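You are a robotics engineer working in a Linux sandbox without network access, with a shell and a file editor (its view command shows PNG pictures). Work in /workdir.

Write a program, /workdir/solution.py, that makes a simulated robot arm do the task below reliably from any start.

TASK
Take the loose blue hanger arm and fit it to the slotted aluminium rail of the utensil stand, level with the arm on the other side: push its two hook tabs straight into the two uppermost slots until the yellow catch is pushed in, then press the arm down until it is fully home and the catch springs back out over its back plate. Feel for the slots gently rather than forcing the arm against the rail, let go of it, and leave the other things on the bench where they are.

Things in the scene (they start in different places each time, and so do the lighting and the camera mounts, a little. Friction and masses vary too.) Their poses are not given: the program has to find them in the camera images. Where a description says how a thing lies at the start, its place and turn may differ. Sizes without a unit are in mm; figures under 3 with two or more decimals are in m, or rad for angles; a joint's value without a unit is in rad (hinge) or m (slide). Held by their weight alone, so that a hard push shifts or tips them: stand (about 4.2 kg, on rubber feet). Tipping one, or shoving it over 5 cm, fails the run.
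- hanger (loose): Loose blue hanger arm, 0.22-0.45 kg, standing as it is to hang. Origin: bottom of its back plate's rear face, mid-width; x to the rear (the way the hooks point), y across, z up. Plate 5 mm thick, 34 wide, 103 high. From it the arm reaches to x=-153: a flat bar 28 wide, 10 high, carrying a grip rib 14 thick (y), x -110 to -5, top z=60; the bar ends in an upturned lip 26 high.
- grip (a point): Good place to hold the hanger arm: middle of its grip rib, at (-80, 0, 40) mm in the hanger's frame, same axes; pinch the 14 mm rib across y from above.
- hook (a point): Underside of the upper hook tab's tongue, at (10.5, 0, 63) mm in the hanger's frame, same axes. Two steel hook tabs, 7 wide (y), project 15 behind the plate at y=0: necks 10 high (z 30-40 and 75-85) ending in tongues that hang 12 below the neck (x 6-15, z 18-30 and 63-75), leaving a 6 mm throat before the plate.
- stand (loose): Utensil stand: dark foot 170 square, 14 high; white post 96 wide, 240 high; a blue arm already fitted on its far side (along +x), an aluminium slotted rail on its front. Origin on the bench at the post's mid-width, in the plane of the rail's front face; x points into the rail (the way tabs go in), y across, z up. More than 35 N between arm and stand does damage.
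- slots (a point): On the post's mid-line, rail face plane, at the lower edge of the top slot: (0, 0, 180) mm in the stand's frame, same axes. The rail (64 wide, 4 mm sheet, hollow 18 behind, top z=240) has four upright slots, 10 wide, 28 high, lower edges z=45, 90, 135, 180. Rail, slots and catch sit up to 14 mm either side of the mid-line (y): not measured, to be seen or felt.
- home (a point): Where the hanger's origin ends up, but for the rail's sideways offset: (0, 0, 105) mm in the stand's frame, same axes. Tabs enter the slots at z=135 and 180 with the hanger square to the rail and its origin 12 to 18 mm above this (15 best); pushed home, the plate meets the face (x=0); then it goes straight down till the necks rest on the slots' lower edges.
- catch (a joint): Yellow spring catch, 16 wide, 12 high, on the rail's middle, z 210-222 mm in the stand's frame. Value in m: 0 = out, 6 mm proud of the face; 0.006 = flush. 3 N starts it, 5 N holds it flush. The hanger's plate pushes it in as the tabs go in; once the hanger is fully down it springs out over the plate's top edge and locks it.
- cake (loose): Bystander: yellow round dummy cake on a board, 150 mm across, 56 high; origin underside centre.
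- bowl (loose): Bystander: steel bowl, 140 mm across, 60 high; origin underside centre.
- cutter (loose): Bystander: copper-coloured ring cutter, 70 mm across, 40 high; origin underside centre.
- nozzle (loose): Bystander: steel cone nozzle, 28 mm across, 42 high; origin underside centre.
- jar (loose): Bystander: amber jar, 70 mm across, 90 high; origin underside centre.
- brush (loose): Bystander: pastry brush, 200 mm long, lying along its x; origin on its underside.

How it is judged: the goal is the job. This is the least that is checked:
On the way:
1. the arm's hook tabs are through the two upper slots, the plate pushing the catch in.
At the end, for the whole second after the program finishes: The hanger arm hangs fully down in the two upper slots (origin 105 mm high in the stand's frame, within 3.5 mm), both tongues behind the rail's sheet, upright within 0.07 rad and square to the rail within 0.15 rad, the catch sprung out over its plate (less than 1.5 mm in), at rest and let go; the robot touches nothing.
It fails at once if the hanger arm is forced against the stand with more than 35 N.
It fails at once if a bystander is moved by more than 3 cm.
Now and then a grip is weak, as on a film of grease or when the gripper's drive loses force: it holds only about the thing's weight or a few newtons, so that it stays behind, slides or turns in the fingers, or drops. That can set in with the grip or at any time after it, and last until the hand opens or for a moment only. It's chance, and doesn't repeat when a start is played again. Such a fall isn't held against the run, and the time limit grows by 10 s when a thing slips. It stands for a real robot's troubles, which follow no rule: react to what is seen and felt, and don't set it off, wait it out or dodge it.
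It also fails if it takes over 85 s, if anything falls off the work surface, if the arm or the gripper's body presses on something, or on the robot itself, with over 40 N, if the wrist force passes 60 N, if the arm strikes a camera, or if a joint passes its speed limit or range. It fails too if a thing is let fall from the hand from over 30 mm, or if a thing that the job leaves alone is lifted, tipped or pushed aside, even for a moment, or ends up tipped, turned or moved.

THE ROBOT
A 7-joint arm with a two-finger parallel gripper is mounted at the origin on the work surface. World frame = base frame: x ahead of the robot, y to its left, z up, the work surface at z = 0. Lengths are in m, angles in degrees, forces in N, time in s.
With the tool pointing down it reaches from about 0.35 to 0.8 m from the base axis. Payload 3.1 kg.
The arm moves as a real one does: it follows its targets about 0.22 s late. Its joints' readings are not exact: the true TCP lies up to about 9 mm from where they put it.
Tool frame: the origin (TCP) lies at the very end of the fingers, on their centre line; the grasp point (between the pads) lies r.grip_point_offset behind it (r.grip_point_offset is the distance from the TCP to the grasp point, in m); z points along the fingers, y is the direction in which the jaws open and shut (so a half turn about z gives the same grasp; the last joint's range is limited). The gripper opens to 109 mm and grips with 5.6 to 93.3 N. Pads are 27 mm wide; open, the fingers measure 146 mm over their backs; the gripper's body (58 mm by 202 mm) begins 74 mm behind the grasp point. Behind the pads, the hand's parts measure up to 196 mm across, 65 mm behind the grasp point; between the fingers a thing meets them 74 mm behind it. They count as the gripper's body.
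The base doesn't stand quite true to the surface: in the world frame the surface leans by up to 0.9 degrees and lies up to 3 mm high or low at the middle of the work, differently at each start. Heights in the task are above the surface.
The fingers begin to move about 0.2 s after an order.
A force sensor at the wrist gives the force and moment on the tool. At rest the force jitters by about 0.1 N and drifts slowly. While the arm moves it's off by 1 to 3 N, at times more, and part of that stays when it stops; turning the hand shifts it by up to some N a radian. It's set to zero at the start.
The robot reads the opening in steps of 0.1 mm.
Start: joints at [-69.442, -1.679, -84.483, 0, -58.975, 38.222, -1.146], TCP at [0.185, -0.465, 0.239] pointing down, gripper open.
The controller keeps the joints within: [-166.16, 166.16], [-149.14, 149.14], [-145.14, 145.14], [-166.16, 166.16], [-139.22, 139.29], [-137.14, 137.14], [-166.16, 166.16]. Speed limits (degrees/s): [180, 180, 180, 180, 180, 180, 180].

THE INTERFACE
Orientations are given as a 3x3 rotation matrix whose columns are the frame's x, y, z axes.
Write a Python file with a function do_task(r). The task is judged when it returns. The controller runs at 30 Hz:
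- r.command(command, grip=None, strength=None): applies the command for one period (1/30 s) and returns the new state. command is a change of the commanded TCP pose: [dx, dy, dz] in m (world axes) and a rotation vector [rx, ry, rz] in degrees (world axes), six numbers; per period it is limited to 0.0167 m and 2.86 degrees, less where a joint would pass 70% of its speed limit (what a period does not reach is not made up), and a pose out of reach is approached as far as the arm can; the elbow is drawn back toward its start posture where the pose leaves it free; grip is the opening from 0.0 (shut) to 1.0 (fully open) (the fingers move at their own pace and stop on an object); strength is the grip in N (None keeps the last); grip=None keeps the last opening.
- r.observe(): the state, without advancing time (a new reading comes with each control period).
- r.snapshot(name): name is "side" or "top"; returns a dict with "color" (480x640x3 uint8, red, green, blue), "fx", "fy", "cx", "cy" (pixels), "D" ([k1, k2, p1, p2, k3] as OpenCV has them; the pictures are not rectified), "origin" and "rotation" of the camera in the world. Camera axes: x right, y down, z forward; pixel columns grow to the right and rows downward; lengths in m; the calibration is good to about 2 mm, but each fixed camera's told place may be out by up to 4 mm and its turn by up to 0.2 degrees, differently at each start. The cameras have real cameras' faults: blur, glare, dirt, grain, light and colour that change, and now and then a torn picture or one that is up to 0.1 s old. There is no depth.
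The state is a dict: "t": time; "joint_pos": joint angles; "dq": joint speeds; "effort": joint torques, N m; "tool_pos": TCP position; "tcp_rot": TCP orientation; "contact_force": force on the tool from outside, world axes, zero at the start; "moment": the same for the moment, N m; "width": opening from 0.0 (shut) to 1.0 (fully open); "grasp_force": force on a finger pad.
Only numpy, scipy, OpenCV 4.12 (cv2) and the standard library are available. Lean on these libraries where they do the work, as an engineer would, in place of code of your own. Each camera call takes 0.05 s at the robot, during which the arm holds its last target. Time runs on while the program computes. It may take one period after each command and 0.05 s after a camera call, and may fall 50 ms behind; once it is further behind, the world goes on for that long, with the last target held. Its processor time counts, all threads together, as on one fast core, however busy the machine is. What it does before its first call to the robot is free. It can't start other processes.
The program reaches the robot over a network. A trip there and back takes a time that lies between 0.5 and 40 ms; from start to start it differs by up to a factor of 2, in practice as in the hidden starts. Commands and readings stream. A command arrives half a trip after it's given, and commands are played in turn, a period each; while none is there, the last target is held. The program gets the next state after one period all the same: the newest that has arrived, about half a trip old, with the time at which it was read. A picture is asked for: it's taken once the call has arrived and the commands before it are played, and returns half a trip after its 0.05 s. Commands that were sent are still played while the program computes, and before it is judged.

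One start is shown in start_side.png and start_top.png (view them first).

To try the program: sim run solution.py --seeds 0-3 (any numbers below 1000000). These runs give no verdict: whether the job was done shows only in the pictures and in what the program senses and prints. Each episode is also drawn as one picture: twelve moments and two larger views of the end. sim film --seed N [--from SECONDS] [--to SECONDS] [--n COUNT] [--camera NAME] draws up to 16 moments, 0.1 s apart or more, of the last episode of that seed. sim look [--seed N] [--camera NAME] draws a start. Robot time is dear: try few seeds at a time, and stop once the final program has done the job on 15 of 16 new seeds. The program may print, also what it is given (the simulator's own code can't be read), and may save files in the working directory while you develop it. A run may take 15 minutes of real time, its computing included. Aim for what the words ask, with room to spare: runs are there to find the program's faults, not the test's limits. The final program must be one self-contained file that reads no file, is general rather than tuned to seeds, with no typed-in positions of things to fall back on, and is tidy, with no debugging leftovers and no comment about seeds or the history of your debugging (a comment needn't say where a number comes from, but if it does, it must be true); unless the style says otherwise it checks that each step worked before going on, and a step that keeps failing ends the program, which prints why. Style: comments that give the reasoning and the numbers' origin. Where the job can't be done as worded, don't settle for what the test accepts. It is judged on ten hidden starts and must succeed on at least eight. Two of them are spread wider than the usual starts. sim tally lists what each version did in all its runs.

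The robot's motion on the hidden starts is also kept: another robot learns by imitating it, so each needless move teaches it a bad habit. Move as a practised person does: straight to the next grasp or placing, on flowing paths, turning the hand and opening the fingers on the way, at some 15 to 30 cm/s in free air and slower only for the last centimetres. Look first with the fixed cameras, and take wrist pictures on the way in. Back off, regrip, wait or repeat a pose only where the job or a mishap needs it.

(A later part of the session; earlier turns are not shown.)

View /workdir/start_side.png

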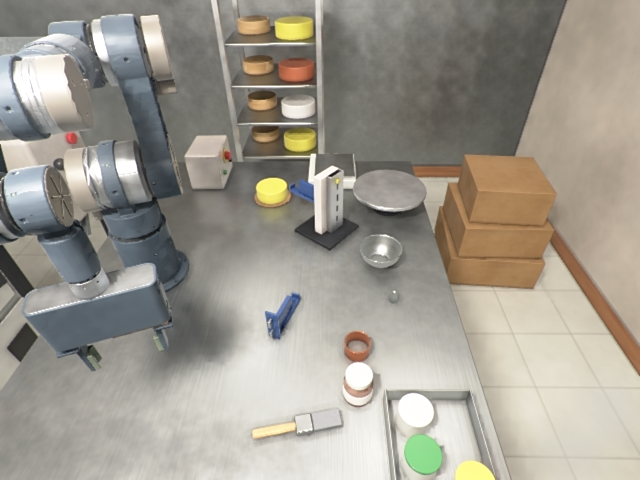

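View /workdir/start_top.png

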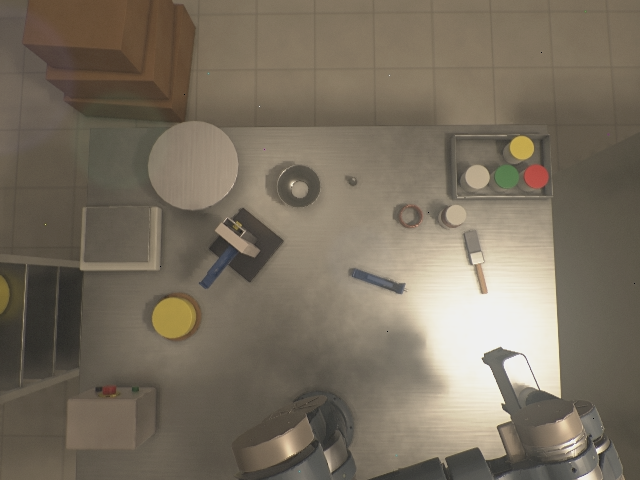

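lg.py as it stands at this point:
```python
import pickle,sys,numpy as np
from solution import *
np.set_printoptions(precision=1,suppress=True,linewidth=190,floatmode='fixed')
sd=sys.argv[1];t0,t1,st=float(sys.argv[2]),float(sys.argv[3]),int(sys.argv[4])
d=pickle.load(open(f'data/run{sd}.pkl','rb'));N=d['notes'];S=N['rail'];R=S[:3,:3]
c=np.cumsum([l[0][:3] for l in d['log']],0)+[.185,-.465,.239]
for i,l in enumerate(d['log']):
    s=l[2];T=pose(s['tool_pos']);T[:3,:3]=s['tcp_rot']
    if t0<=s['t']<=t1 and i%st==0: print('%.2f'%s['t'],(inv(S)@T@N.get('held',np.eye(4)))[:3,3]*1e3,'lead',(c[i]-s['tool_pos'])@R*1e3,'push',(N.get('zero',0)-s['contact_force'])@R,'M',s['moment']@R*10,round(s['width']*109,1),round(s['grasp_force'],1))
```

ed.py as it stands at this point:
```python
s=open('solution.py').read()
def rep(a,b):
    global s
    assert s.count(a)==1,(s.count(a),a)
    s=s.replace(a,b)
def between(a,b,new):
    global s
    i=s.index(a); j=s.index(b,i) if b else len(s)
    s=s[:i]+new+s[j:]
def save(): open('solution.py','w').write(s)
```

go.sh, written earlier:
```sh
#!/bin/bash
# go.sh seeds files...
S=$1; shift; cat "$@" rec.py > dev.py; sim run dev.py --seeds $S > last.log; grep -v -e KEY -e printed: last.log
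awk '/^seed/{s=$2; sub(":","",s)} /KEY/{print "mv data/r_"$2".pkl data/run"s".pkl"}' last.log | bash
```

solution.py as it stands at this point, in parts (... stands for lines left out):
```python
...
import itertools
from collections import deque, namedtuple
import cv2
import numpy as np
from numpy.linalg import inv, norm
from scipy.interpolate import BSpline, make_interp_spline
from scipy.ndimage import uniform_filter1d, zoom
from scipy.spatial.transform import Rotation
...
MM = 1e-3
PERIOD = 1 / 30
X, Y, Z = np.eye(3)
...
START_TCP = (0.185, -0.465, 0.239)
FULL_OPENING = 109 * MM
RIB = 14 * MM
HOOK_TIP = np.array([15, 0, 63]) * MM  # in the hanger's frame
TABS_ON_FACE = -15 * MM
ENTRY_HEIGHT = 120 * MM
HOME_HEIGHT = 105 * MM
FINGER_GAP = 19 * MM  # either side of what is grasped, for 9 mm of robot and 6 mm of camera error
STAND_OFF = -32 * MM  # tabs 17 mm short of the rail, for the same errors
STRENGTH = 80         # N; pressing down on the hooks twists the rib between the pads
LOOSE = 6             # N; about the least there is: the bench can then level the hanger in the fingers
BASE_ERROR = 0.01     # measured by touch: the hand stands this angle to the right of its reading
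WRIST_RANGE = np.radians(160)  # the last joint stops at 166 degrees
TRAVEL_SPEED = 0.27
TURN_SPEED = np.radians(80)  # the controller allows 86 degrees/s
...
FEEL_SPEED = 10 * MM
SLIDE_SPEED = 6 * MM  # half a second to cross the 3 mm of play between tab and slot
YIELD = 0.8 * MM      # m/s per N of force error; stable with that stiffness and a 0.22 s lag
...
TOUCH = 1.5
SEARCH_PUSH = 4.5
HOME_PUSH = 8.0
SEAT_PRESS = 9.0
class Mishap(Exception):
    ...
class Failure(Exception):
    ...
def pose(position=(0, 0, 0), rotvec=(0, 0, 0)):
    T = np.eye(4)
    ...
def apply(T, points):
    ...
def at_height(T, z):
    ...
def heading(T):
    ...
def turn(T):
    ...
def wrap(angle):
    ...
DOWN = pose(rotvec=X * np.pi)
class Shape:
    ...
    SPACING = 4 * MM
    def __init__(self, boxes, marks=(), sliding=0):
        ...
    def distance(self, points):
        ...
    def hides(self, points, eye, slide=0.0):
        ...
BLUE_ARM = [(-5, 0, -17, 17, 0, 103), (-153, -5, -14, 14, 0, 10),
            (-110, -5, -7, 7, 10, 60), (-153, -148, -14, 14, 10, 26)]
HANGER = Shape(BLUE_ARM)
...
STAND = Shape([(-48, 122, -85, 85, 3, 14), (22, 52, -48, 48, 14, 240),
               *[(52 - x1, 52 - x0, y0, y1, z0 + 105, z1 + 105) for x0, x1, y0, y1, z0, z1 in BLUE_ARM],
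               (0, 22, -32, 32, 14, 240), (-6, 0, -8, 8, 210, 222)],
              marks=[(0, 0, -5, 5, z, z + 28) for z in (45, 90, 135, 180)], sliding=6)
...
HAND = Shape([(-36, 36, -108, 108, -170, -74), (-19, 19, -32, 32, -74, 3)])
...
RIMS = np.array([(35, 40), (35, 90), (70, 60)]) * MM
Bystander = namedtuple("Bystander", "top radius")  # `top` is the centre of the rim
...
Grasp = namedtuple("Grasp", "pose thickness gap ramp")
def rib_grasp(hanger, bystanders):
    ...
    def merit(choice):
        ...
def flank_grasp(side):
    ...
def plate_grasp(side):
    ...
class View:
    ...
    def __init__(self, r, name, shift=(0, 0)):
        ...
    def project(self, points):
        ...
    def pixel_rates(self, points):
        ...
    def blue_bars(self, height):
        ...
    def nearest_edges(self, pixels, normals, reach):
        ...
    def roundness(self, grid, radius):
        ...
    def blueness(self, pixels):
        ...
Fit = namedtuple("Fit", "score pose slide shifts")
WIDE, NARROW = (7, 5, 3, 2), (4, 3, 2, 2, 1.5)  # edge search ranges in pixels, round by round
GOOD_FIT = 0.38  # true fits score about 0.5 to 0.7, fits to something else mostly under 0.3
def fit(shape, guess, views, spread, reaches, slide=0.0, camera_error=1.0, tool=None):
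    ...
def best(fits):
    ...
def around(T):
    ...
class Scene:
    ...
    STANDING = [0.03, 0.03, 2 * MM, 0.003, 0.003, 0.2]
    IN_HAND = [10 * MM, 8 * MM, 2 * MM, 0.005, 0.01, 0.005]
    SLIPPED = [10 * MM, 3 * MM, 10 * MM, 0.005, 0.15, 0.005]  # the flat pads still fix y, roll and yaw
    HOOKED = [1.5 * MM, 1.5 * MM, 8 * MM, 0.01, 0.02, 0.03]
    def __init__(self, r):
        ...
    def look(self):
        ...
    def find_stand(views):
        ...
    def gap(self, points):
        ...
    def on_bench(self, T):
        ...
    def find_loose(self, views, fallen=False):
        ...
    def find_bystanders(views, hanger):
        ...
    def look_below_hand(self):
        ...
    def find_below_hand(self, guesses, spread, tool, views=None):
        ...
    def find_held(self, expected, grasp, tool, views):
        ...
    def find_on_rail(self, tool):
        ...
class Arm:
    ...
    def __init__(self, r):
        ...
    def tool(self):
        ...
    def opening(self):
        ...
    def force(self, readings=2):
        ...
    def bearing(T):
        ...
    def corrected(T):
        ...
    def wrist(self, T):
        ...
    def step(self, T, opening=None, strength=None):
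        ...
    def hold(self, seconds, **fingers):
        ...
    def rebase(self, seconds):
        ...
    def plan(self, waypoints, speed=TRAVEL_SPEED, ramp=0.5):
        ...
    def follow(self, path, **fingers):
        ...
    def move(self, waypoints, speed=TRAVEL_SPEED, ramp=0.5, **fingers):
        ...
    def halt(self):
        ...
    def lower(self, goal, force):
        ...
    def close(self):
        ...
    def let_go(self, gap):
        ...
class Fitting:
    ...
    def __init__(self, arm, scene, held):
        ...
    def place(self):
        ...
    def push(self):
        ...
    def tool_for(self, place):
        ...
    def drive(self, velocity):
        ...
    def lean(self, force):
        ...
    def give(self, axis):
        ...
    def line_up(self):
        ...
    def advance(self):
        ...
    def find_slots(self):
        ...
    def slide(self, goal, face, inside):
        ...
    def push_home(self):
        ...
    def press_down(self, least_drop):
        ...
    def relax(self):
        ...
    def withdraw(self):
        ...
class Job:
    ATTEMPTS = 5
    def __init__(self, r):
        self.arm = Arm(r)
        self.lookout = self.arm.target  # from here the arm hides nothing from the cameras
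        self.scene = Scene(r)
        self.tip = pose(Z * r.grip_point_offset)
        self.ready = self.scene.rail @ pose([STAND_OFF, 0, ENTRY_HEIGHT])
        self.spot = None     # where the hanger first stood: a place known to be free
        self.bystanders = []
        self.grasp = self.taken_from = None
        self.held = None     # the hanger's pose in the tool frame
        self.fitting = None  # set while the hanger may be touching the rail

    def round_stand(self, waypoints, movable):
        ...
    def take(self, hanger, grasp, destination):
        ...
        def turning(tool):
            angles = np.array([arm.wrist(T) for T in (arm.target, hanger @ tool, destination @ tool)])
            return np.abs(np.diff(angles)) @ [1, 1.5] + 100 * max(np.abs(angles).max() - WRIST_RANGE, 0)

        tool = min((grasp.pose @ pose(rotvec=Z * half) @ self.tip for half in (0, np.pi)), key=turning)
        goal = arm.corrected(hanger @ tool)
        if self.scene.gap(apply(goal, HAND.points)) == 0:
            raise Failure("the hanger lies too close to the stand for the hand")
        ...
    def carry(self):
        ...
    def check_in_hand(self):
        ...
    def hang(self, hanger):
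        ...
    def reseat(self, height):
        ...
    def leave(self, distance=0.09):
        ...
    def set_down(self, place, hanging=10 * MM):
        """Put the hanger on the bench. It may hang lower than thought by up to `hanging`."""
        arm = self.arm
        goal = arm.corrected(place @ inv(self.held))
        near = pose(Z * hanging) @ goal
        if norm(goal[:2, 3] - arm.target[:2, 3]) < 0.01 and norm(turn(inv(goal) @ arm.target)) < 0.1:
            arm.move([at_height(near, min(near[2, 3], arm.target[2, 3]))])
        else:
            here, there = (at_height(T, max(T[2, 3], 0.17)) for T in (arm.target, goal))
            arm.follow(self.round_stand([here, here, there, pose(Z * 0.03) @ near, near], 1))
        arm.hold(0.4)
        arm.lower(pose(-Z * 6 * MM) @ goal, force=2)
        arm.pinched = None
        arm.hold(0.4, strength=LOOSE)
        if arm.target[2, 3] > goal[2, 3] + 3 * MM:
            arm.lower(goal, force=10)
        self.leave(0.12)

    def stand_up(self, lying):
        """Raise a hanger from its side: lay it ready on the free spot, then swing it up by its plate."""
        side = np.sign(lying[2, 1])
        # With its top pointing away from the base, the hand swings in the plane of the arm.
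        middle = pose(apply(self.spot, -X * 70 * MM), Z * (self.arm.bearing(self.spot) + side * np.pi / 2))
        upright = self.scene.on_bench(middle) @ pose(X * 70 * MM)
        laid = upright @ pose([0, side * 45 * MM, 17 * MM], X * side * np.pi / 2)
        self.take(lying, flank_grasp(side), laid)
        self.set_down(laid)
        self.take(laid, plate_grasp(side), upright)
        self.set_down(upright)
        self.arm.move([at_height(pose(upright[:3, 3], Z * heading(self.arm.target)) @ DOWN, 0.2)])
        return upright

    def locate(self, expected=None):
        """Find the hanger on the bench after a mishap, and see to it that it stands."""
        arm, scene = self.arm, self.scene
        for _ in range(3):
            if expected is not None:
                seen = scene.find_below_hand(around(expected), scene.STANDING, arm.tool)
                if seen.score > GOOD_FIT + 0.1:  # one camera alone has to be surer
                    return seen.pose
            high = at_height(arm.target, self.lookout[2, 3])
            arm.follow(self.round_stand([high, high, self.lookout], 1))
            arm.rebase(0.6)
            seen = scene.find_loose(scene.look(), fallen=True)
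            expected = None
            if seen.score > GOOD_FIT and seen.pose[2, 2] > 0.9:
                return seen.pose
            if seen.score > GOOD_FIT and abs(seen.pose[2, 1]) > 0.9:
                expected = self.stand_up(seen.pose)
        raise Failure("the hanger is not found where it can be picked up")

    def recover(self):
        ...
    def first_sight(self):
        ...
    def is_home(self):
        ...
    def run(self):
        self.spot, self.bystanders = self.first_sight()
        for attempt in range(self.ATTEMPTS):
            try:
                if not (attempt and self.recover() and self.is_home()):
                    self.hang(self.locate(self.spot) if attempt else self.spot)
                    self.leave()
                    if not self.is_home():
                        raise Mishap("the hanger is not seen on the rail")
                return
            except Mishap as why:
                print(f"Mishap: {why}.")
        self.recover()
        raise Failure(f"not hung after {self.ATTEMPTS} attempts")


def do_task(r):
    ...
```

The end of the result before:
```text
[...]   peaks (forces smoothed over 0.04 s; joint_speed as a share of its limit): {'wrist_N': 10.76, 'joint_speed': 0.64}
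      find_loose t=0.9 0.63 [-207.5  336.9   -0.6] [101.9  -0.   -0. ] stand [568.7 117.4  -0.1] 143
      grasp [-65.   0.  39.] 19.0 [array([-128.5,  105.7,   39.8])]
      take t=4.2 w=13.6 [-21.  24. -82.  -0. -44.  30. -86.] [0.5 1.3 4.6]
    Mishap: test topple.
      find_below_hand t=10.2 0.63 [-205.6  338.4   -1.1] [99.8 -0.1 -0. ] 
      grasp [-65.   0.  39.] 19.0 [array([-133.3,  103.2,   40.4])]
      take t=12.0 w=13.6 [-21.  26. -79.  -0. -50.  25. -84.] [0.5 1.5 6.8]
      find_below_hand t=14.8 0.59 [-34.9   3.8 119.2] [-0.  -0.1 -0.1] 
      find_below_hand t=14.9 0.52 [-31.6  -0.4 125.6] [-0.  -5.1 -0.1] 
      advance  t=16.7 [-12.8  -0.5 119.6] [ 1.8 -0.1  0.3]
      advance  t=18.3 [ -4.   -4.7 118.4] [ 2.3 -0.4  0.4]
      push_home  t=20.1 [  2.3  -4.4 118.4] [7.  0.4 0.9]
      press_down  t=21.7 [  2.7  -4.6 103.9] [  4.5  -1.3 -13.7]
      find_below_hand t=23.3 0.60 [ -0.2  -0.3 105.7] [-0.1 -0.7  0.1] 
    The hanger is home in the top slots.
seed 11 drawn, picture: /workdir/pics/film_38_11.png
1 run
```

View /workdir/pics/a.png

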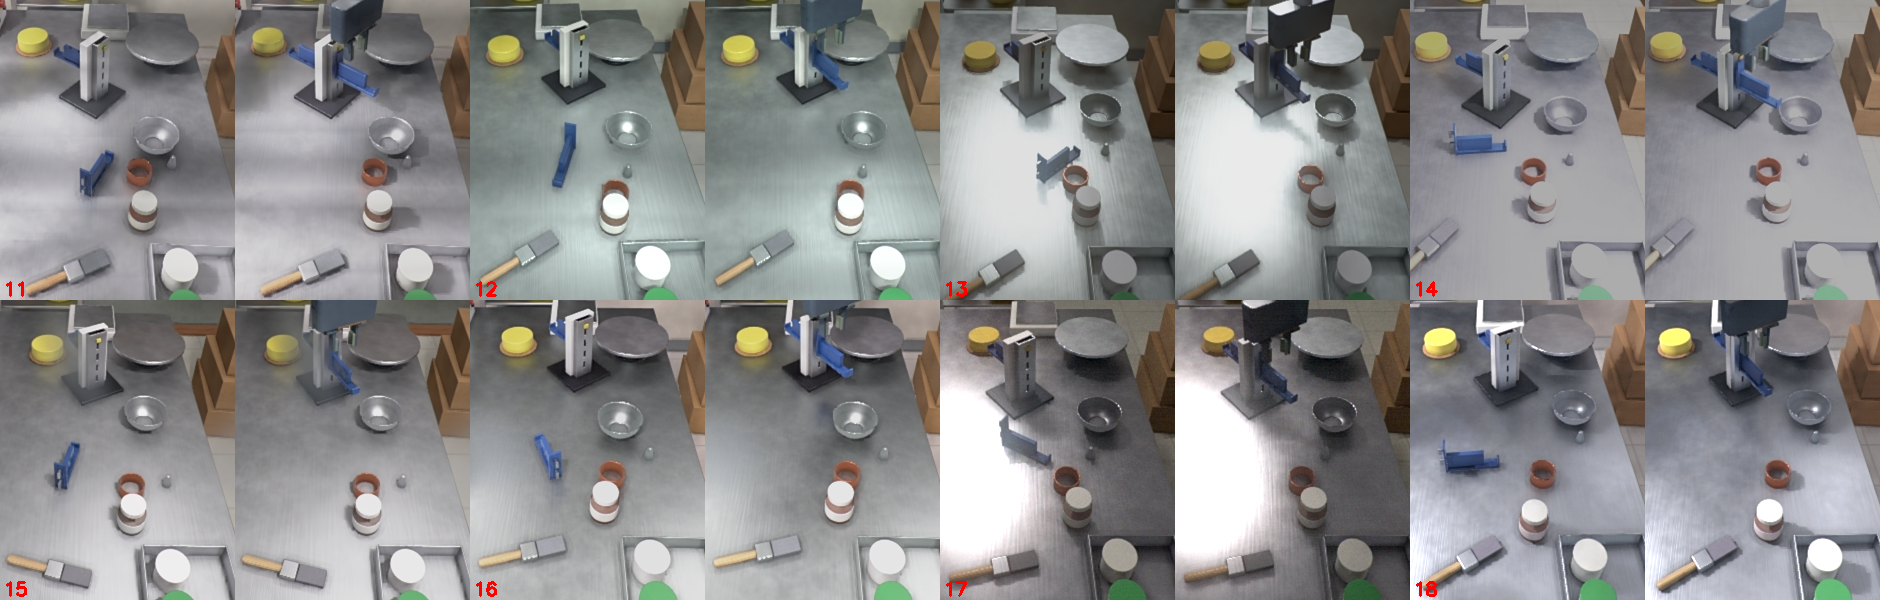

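```bash
cd /workdir; cat > injC.py <<'E'

# pushes the hanger over by the top of its plate
_hang=Job.hang
def _c(s,H):
    Job.hang=_hang; a=s.arm; s.grasp=_rg(H,[])
    side=1 if H[:2,1]@[1,.6]>0 else -1
    t=min((DOWN,DOWN@pose(rotvec=Z*np.pi)),key=lambda t:abs(a.wrist(H@t)))
    P=lambda y,z:a.corrected(H@pose([-.003,side*y,z])@t)
    a.move([P(.06,.2),P(.06,.08)],opening=0); a.move([P(-.03,.08),P(-.06,.06)],speed=.06); a.move([P(-.06,.15)]); raise Mishap('test topple')
Job.hang=_c
E
./go.sh 18 solution.py trace.py injC.py
```

```text
seed 18: ran (36.78 s, 1.56 s of it while the program computed)
  peaks (forces smoothed over 0.04 s; joint_speed as a share of its limit): {'wrist_N': 11.68, 'joint_speed': 0.53}
      find_loose t=0.9 0.70 [-187.8  320.7   -0.9] [64.9 -0.  -0.1] stand [608.  140.2   3.4] 119
    Mishap: test topple.
      find_below_hand t=8.6 0.16 [-193.7  314.9   -0.9] [63.5 -0.  -0.1] 
      find_loose t=11.8 0.62 [-278.6  337.9   -2.4] [120.3  -0.3   1.9] stand [608.  140.2   3.4] 119
      grasp [-65.   0.  39.] 19.0 []
      take t=14.9 w=13.6 [ -25.    9. -100.   -0.  -48.   21.  -85.] [ 0.7 -2.   4.5]
    Mishap: the grip has lost its force.
      find_below_hand t=17.6 0.15 [-194.8  310.4   -0.7] [68.7 -0.  -0.1] 
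      find_loose t=21.2 0.63 [-273.4  324.1   -1.4] [122.3   0.    1.4] stand [608.  140.2   3.4] 119
      grasp [-65.   0.  39.] 19.0 []
      take t=24.3 w=13.6 [-24.   9. -99.   0. -48.  22. -86.] [ 0.9 -2.4  5.4]
      find_below_hand t=27.4 0.59 [-34.3   4.5 120.4] [-0.1  0.1  0. ] 
      find_below_hand t=27.4 0.62 [-33.1   1.2 110.1] [-0.1  3.5 -0. ] 
      advance  t=29.1 [-13.3  -0.7 120. ] [ 2.6 -0.3  0.1]
      advance  t=30.3 [ -4.9  -0.1 119.7] [ 2.2 -0.   0.1]
      push_home  t=32.2 [  1.3  -0.  119.6] [ 7.1 -0.4  1.1]
      press_down  t=33.9 [  1.4  -0.4 105.5] [  6.1  -2.8 -13.7]
      find_below_hand t=35.4 0.59 [ -0.1  -0.2 103.3] [ 0.5 -0.  -0. ] 
    The hanger is home in the top slots.
seed 18 drawn, picture: /workdir/pics/film_39_18.png
1 run
```

```bash
cd /workdir; python3 lg.py 18 14.8 16.6 2; python3 - <<'E'
from ed import *
rep("self.locate(self.spot) if attempt","self.locate() if attempt")
rep("def locate(self, expected=None):","def locate(self):")
rep('''        arm, scene = self.arm, self.scene
        for _ in range(3):
            if expected is not None:
                seen = scene.find_below_hand(around(expected), scene.STANDING, arm.tool)
                if seen.score > GOOD_FIT + 0.1:  # one camera alone has to be surer
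                    return seen.pose
''','''        arm, scene = self.arm, self.scene
        for _ in range(3):
            seen = scene.find_below_hand(around(scene.on_bench(self.last_place)), scene.STANDING, arm.tool)
            if seen.score > GOOD_FIT + 0.1:  # one camera alone has to be surer
                return seen.pose
''')
rep("            expected = None\n","");rep("expected = self.stand_up(","self.stand_up(");rep("        return upright\n","")
import ed; ed.s=ed.s.replace("taken_from","last_place")
rep("        self.grasp = self.last_place = None\n","        self.last_place = None\n        self.grasp = None\n")
rep("        self.leave(0.12)\n","        self.last_place = place\n        self.leave(0.12)\n")
rep("self.first_sight()\n","self.first_sight()\n        self.last_place = self.spot\n")
rep("self.set_down(self.spot if self.grasp.thickness == RIB else self.last_place, hanging","self.set_down(self.last_place, hanging")
save()
E
cat > injC.py <<'E'

# lays the hanger on its side first
_hang=Job.hang
def _c(s,H):
    Job.hang=_hang; a=s.arm
    side=-1 if H[0,1]>0 else 1
    laid=H@pose([0,side*.045,.017],X*side*np.pi/2)
    s.take(H,plate_grasp(side),laid); s.set_down(laid); s.last_place=H
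    a.move([at_height(pose(H[:3,3],Z*heading(a.target))@DOWN,.2)]); raise Mishap('test topple')
Job.hang=_c
E
./go.sh 12 solution.py trace.py injC.py
```

```text
14.84 [-278.7  330.1   -0.3] lead [ 0.5  0.6 -1.2] push [ 2.2  0.4 -4.2] M [ 0.2 -0.6 -0.7] 23.7 0.0
14.91 [-278.5  330.3   -0.3] lead [ 0.2  0.5 -1.2] push [ 0.0 -0.1 -1.9] M [ 0.5 -3.9 -0.4] 13.6 79.2
14.97 [-278.9  330.1   -0.4] lead [ 0.7  0.7 -0.6] push [ 1.6 -0.3 -6.6] M [ 1.7 -2.9 -0.5] 13.6 79.3
15.04 [-278.9  330.0   -0.4] lead [0.7 0.7 2.1] push [  2.4  -1.0 -11.9] M [ 3.7 -1.5 -0.6] 13.6 79.3
15.11 [-278.9  330.0   -0.4] lead [0.7 0.6 6.8] push [  2.1  -0.9 -11.2] M [ 3.1 -1.4 -0.5] 13.6 79.3
15.18 [-278.9  330.0   -0.4] lead [ 0.6  0.5 13.7] push [ 2.4 -0.1 -8.8] M [ 2.0 -1.3 -0.5] 13.6 79.3
15.24 [-277.7  330.6   -0.1] lead [-0.6 -0.1 22.3] push [3.4 1.5 1.3] M [-1.6  0.4 -0.7] 13.6 79.3
15.31 [-274.2  332.9    2.6] lead [-3.9 -2.3 30.7] push [ 0.9 -0.2  2.1] M [ 1.5 -3.5 -0.8] 13.6 79.3
15.38 [-274.3  332.8    9.1] lead [-3.5 -3.2 36.9] push [ 1.8 -0.7  1.9] M [ 0.8 -2.3 -0.7] 13.6 79.3
15.44 [-276.6  331.1   18.9] lead [-0.3 -4.0 40.5] push [2.7 0.3 0.5] M [-0.0 -0.3 -0.6] 13.8 60.0
15.51 [-277.8  329.8   30.5] lead [ 2.7 -6.4 42.7] push [ 2.0  0.8 -0.7] M [ 0.6 -0.3 -0.8] 13.9 32.1
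15.57 [-277.2  328.5   42.8] lead [  4.9 -10.1  42.8] push [ 3.3  0.5 -0.5] M [ 1.2 -0.6 -0.8] 13.8 30.9
15.64 [-275.6  326.4   55.6] lead [ 4.2 -7.4 30.0] push [ 2.2  0.6 -2.2] M [ 0.5 -0.6 -0.7] 8.0 0.0
15.71 [-274.3  322.9   68.7] lead [ 3.9 -3.4 16.9] push [ 2.7  0.9 -4.6] M [ 0.5 -1.2 -0.6] 2.0 0.0
15.78 [-274.2  319.2   78.6] lead [4.4 0.8 6.9] push [ 2.6  1.9 -5.0] M [-0.7 -0.4 -0.6] 0.5 0.0
15.84 [-272.6  318.4   83.2] lead [3.4 1.9 2.4] push [ 2.5  1.0 -5.5] M [-0.4 -0.4 -0.7] 0.5 0.0
15.91 [-269.7  319.8   83.8] lead [1.0 0.9 1.9] push [ 2.1  0.1 -5.0] M [ 0.2 -1.0 -0.6] 0.5 0.0
15.97 [-267.6  321.1   83.3] lead [-0.8 -0.3  2.4] push [ 1.9  0.1 -3.6] M [ 0.5 -1.3 -0.6] 0.5 0.0
16.04 [-267.1  321.4   83.7] lead [-1.1 -0.5  2.0] push [ 2.0  0.2 -3.9] M [ 0.3 -1.0 -0.6] 0.5 0.0
16.11 [-267.6  321.2   84.3] lead [-0.5 -0.2  1.4] push [ 2.3  0.9 -4.5] M [ 0.2 -0.5 -0.6] 1.3 0.0
16.18 [-267.6  321.2   84.6] lead [-0.5 -0.2  1.2] push [ 2.2  0.8 -4.2] M [ 0.2 -0.7 -0.6] 9.9 0.0
16.24 [-267.4  321.2   84.7] lead [-0.6 -0.2  1.1] push [ 2.3  0.7 -4.1] M [ 0.1 -0.8 -0.7] 22.3 0.0
16.31 [-267.4  321.2   84.8] lead [-0.6 -0.2  1.0] push [ 2.1  0.5 -4.3] M [ 0.2 -0.8 -0.6] 35.4 0.0
16.38 [-267.5  321.1   84.9] lead [-0.5 -0.1  2.4] push [ 2.5  0.4 -4.2] M [ 0.2 -0.7 -0.7] 47.0 0.0
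16.44 [-267.5  321.1   84.9] lead [-0.4 -0.0  6.0] push [ 2.2  0.5 -4.3] M [ 0.1 -0.7 -0.7] 50.7 0.0
16.51 [-267.1  321.3   85.2] lead [-0.6 -0.1 11.5] push [ 2.4  0.7 -3.6] M [ 0.1 -0.6 -0.6] 51.7 0.0
16.57 [-266.5  321.6   86.6] lead [-0.9 -0.4 18.0] push [ 2.5  0.3 -3.5] M [ 0.3 -0.9 -0.7] 51.9 0.0
seed 12: stopped at 7.84 s: the force at the wrist passed 60 N (7.84 s, 0.57 s of it while the program computed)
  peaks (forces smoothed over 0.04 s; joint_speed as a share of its limit): {'wrist_N': 60.08, 'joint_speed': 0.69}
      find_loose t=0.9 0.71 [-206.   186.1   -0.1] [-49.1  -0.   -0. ] stand [640.  184.1  -0.5] 122
      take t=4.9 w=18.5 [  16.  -15. -145.  -81.  -48.  -23.  102.] [-0.6 -0.2  2.1]
      set_down t=7.8 w=17.6 [-11.  74. -19.   3. -38.  80.   7.] [ 3.6  0.2 58.5]
seed 12 drawn, picture: /workdir/pics/film_40_12.png
1 run
```

```bash
cd /workdir; cat > kin.py <<'E'
import pickle,glob,itertools
from solution import *
from scipy.optimize import least_squares
np.set_printoptions(precision=3,suppress=True,linewidth=170)
def fk(q,ax,P,R0,jac=False):
    q=np.atleast_2d(q);R=np.tile(np.eye(3),(len(q),1,1));p=np.zeros((len(q),3));O=[];A=[]
    for i in range(7):
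        O.append(p);A.append(R@ax[i]); R=R@Rotation.from_rotvec(q[:,i,None]*ax[i]).as_matrix(); p=p+R@P[i]
    if jac: return p[0],(R@R0)[0],np.array([np.r_[np.cross(a[0],p[0]-o[0]),a[0]] for o,a in zip(O,A)]).T
    return p,R@R0
if __name__=='__main__':
    S=[l[2] for f in ('12','18','11','1','4','7') for l in pickle.load(open(f'data/run{f}.pkl','rb'))['log'][::5]]
    q=np.radians([s['joint_pos'] for s in S]);p=np.array([s['tool_pos'] for s in S]);R=np.array([s['tcp_rot'] for s in S])
    res=[]
    for sg in itertools.product((1,-1),repeat=3):
      for a4,a7 in ((Z,Z),):
        ax=[Z,Y,-Y,sg[0]*a4,-Y,sg[1]*Y,sg[2]*a7]; Rr=fk(q,ax,np.zeros((7,3)),np.eye(3))[1]; M=Rotation.from_matrix(Rr.transpose(0,2,1)@R); m=M.mean()
        res.append(((M*m.inv()).magnitude().max(),ax,m.as_matrix()))
    e,ax,R0=min(res,key=lambda r:r[0]);print(e,ax,R0)
    o=least_squares(lambda x:np.r_[(fk(q,ax,x.reshape(7,3),R0)[0]-p).ravel(),1e-4*x],np.zeros(21));print(abs(o.fun).max(),o.x.reshape(7,3))
    pickle.dump((ax,o.x.reshape(7,3),R0),open('data/kin.pkl','wb'))
E
python3 kin.py
```

```text
6.651603296579889e-16 [array([0., 0., 1.]), array([0., 1., 0.]), array([-0., -1., -0.]), array([0., 0., 1.]), array([-0., -1., -0.]), array([0., 1., 0.]), array([0., 0., 1.])] [[ 1. -0. -0.]
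 [ 0.  1.  0.]
 [-0. -0.  1.]]
3.65959998675988e-05 [[ 0.     0.006  0.366]
 [-0.     0.006  0.296]
 [-0.     0.006  0.214]
 [ 0.    -0.002  0.214]
 [-0.    -0.002  0.135]
 [-0.    -0.002  0.186]
 [ 0.    -0.     0.186]]
```

```bash
cd /workdir; cat > kin2.py <<'E'
from kin import *
K=pickle.load(open('data/kin.pkl','rb'));q0=np.radians([-69.442,-1.679,-84.483,0,-58.975,38.222,-1.146]);L=np.array([166,149,145,166,139,137,166])
class Sim:
    grip_point_offset=.0115
    def __init__(s): s.q=q0.copy(); s.Q=[s.q]
    def observe(s):
        p,R,_=fk(s.q,*K,True); return dict(tool_pos=p,tcp_rot=R,joint_pos=np.degrees(s.q),contact_force=np.zeros(3),width=1)
    def command(s,c,**k):
        p,R,_=fk(s.q,*K,True);pt=p+c[:3];Rt=Rotation.from_rotvec(c[3:],degrees=True).as_matrix()@R
        for i in range(3):
            p,R,J=fk(s.q,*K,True);Ji=J.T@inv(J@J.T+1e-6*np.eye(6))
            s.q=s.q+Ji@np.r_[pt-p,Rotation.from_matrix(Rt@R.T).as_rotvec()]+(i==0)*.05*(np.eye(7)-Ji@J)@(q0-s.q)
        s.Q.append(s.q);return s.observe()
for dl in (0,45,70,90,110,135,180,-90):
  out=[]
  for r in (.42,.55,.68):
    side=1;s=Sim();a=Arm(s);b=-.3
    up=pose([r*np.cos(b),r*np.sin(b),0],Z*(b+np.pi/2+np.radians(dl)))@pose(X*.07); laid=up@pose([0,.045,.017],X*np.pi/2)
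    t=min((plate_grasp(1).pose@pose(rotvec=Z*h)@pose(Z*.0115) for h in(0,np.pi)),key=lambda t:max(abs(a.wrist(laid@t)),abs(a.wrist(up@t))))
    a.move([pose(Z*.12)@laid@t]);s.Q=[s.q]
    a.move([laid@t]);a.move([at_height(a.target,.17),at_height(up@t,.17),up@t]);a.move([a.target@pose(-Z*.08)])
    Q=np.degrees(s.Q);m=L-abs(Q).max(0);out.append('margin %4.0f j%d speed %4.0f'%(m.min(),m.argmin()+1,abs(np.diff(Q,axis=0)).max()*30))
  print(dl,out)
E
python3 kin2.py
```

```text
0 ['margin  -29 j3 speed  118', 'margin  -20 j3 speed  109', 'margin  -21 j3 speed  146']
45 ['margin  -11 j3 speed  146', 'margin    5 j3 speed  124', 'margin   21 j6 speed  116']
70 ['margin   17 j3 speed  124', 'margin   34 j3 speed   99', 'margin   45 j7 speed   84']
90 ['margin   21 j7 speed  119', 'margin   30 j7 speed   86', 'margin   39 j7 speed   79']
110 ['margin   13 j3 speed  121', 'margin   31 j3 speed   95', 'margin   49 j7 speed   79']
135 ['margin  -13 j3 speed  127', 'margin    4 j3 speed  103', 'margin    0 j6 speed  553']
180 ['margin  -23 j3 speed  118', 'margin  -20 j6 speed  815', 'margin  -28 j6 speed 1290']
-90 ['margin   33 j7 speed   82', 'margin   41 j7 speed   79', 'margin   52 j7 speed   79']
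```

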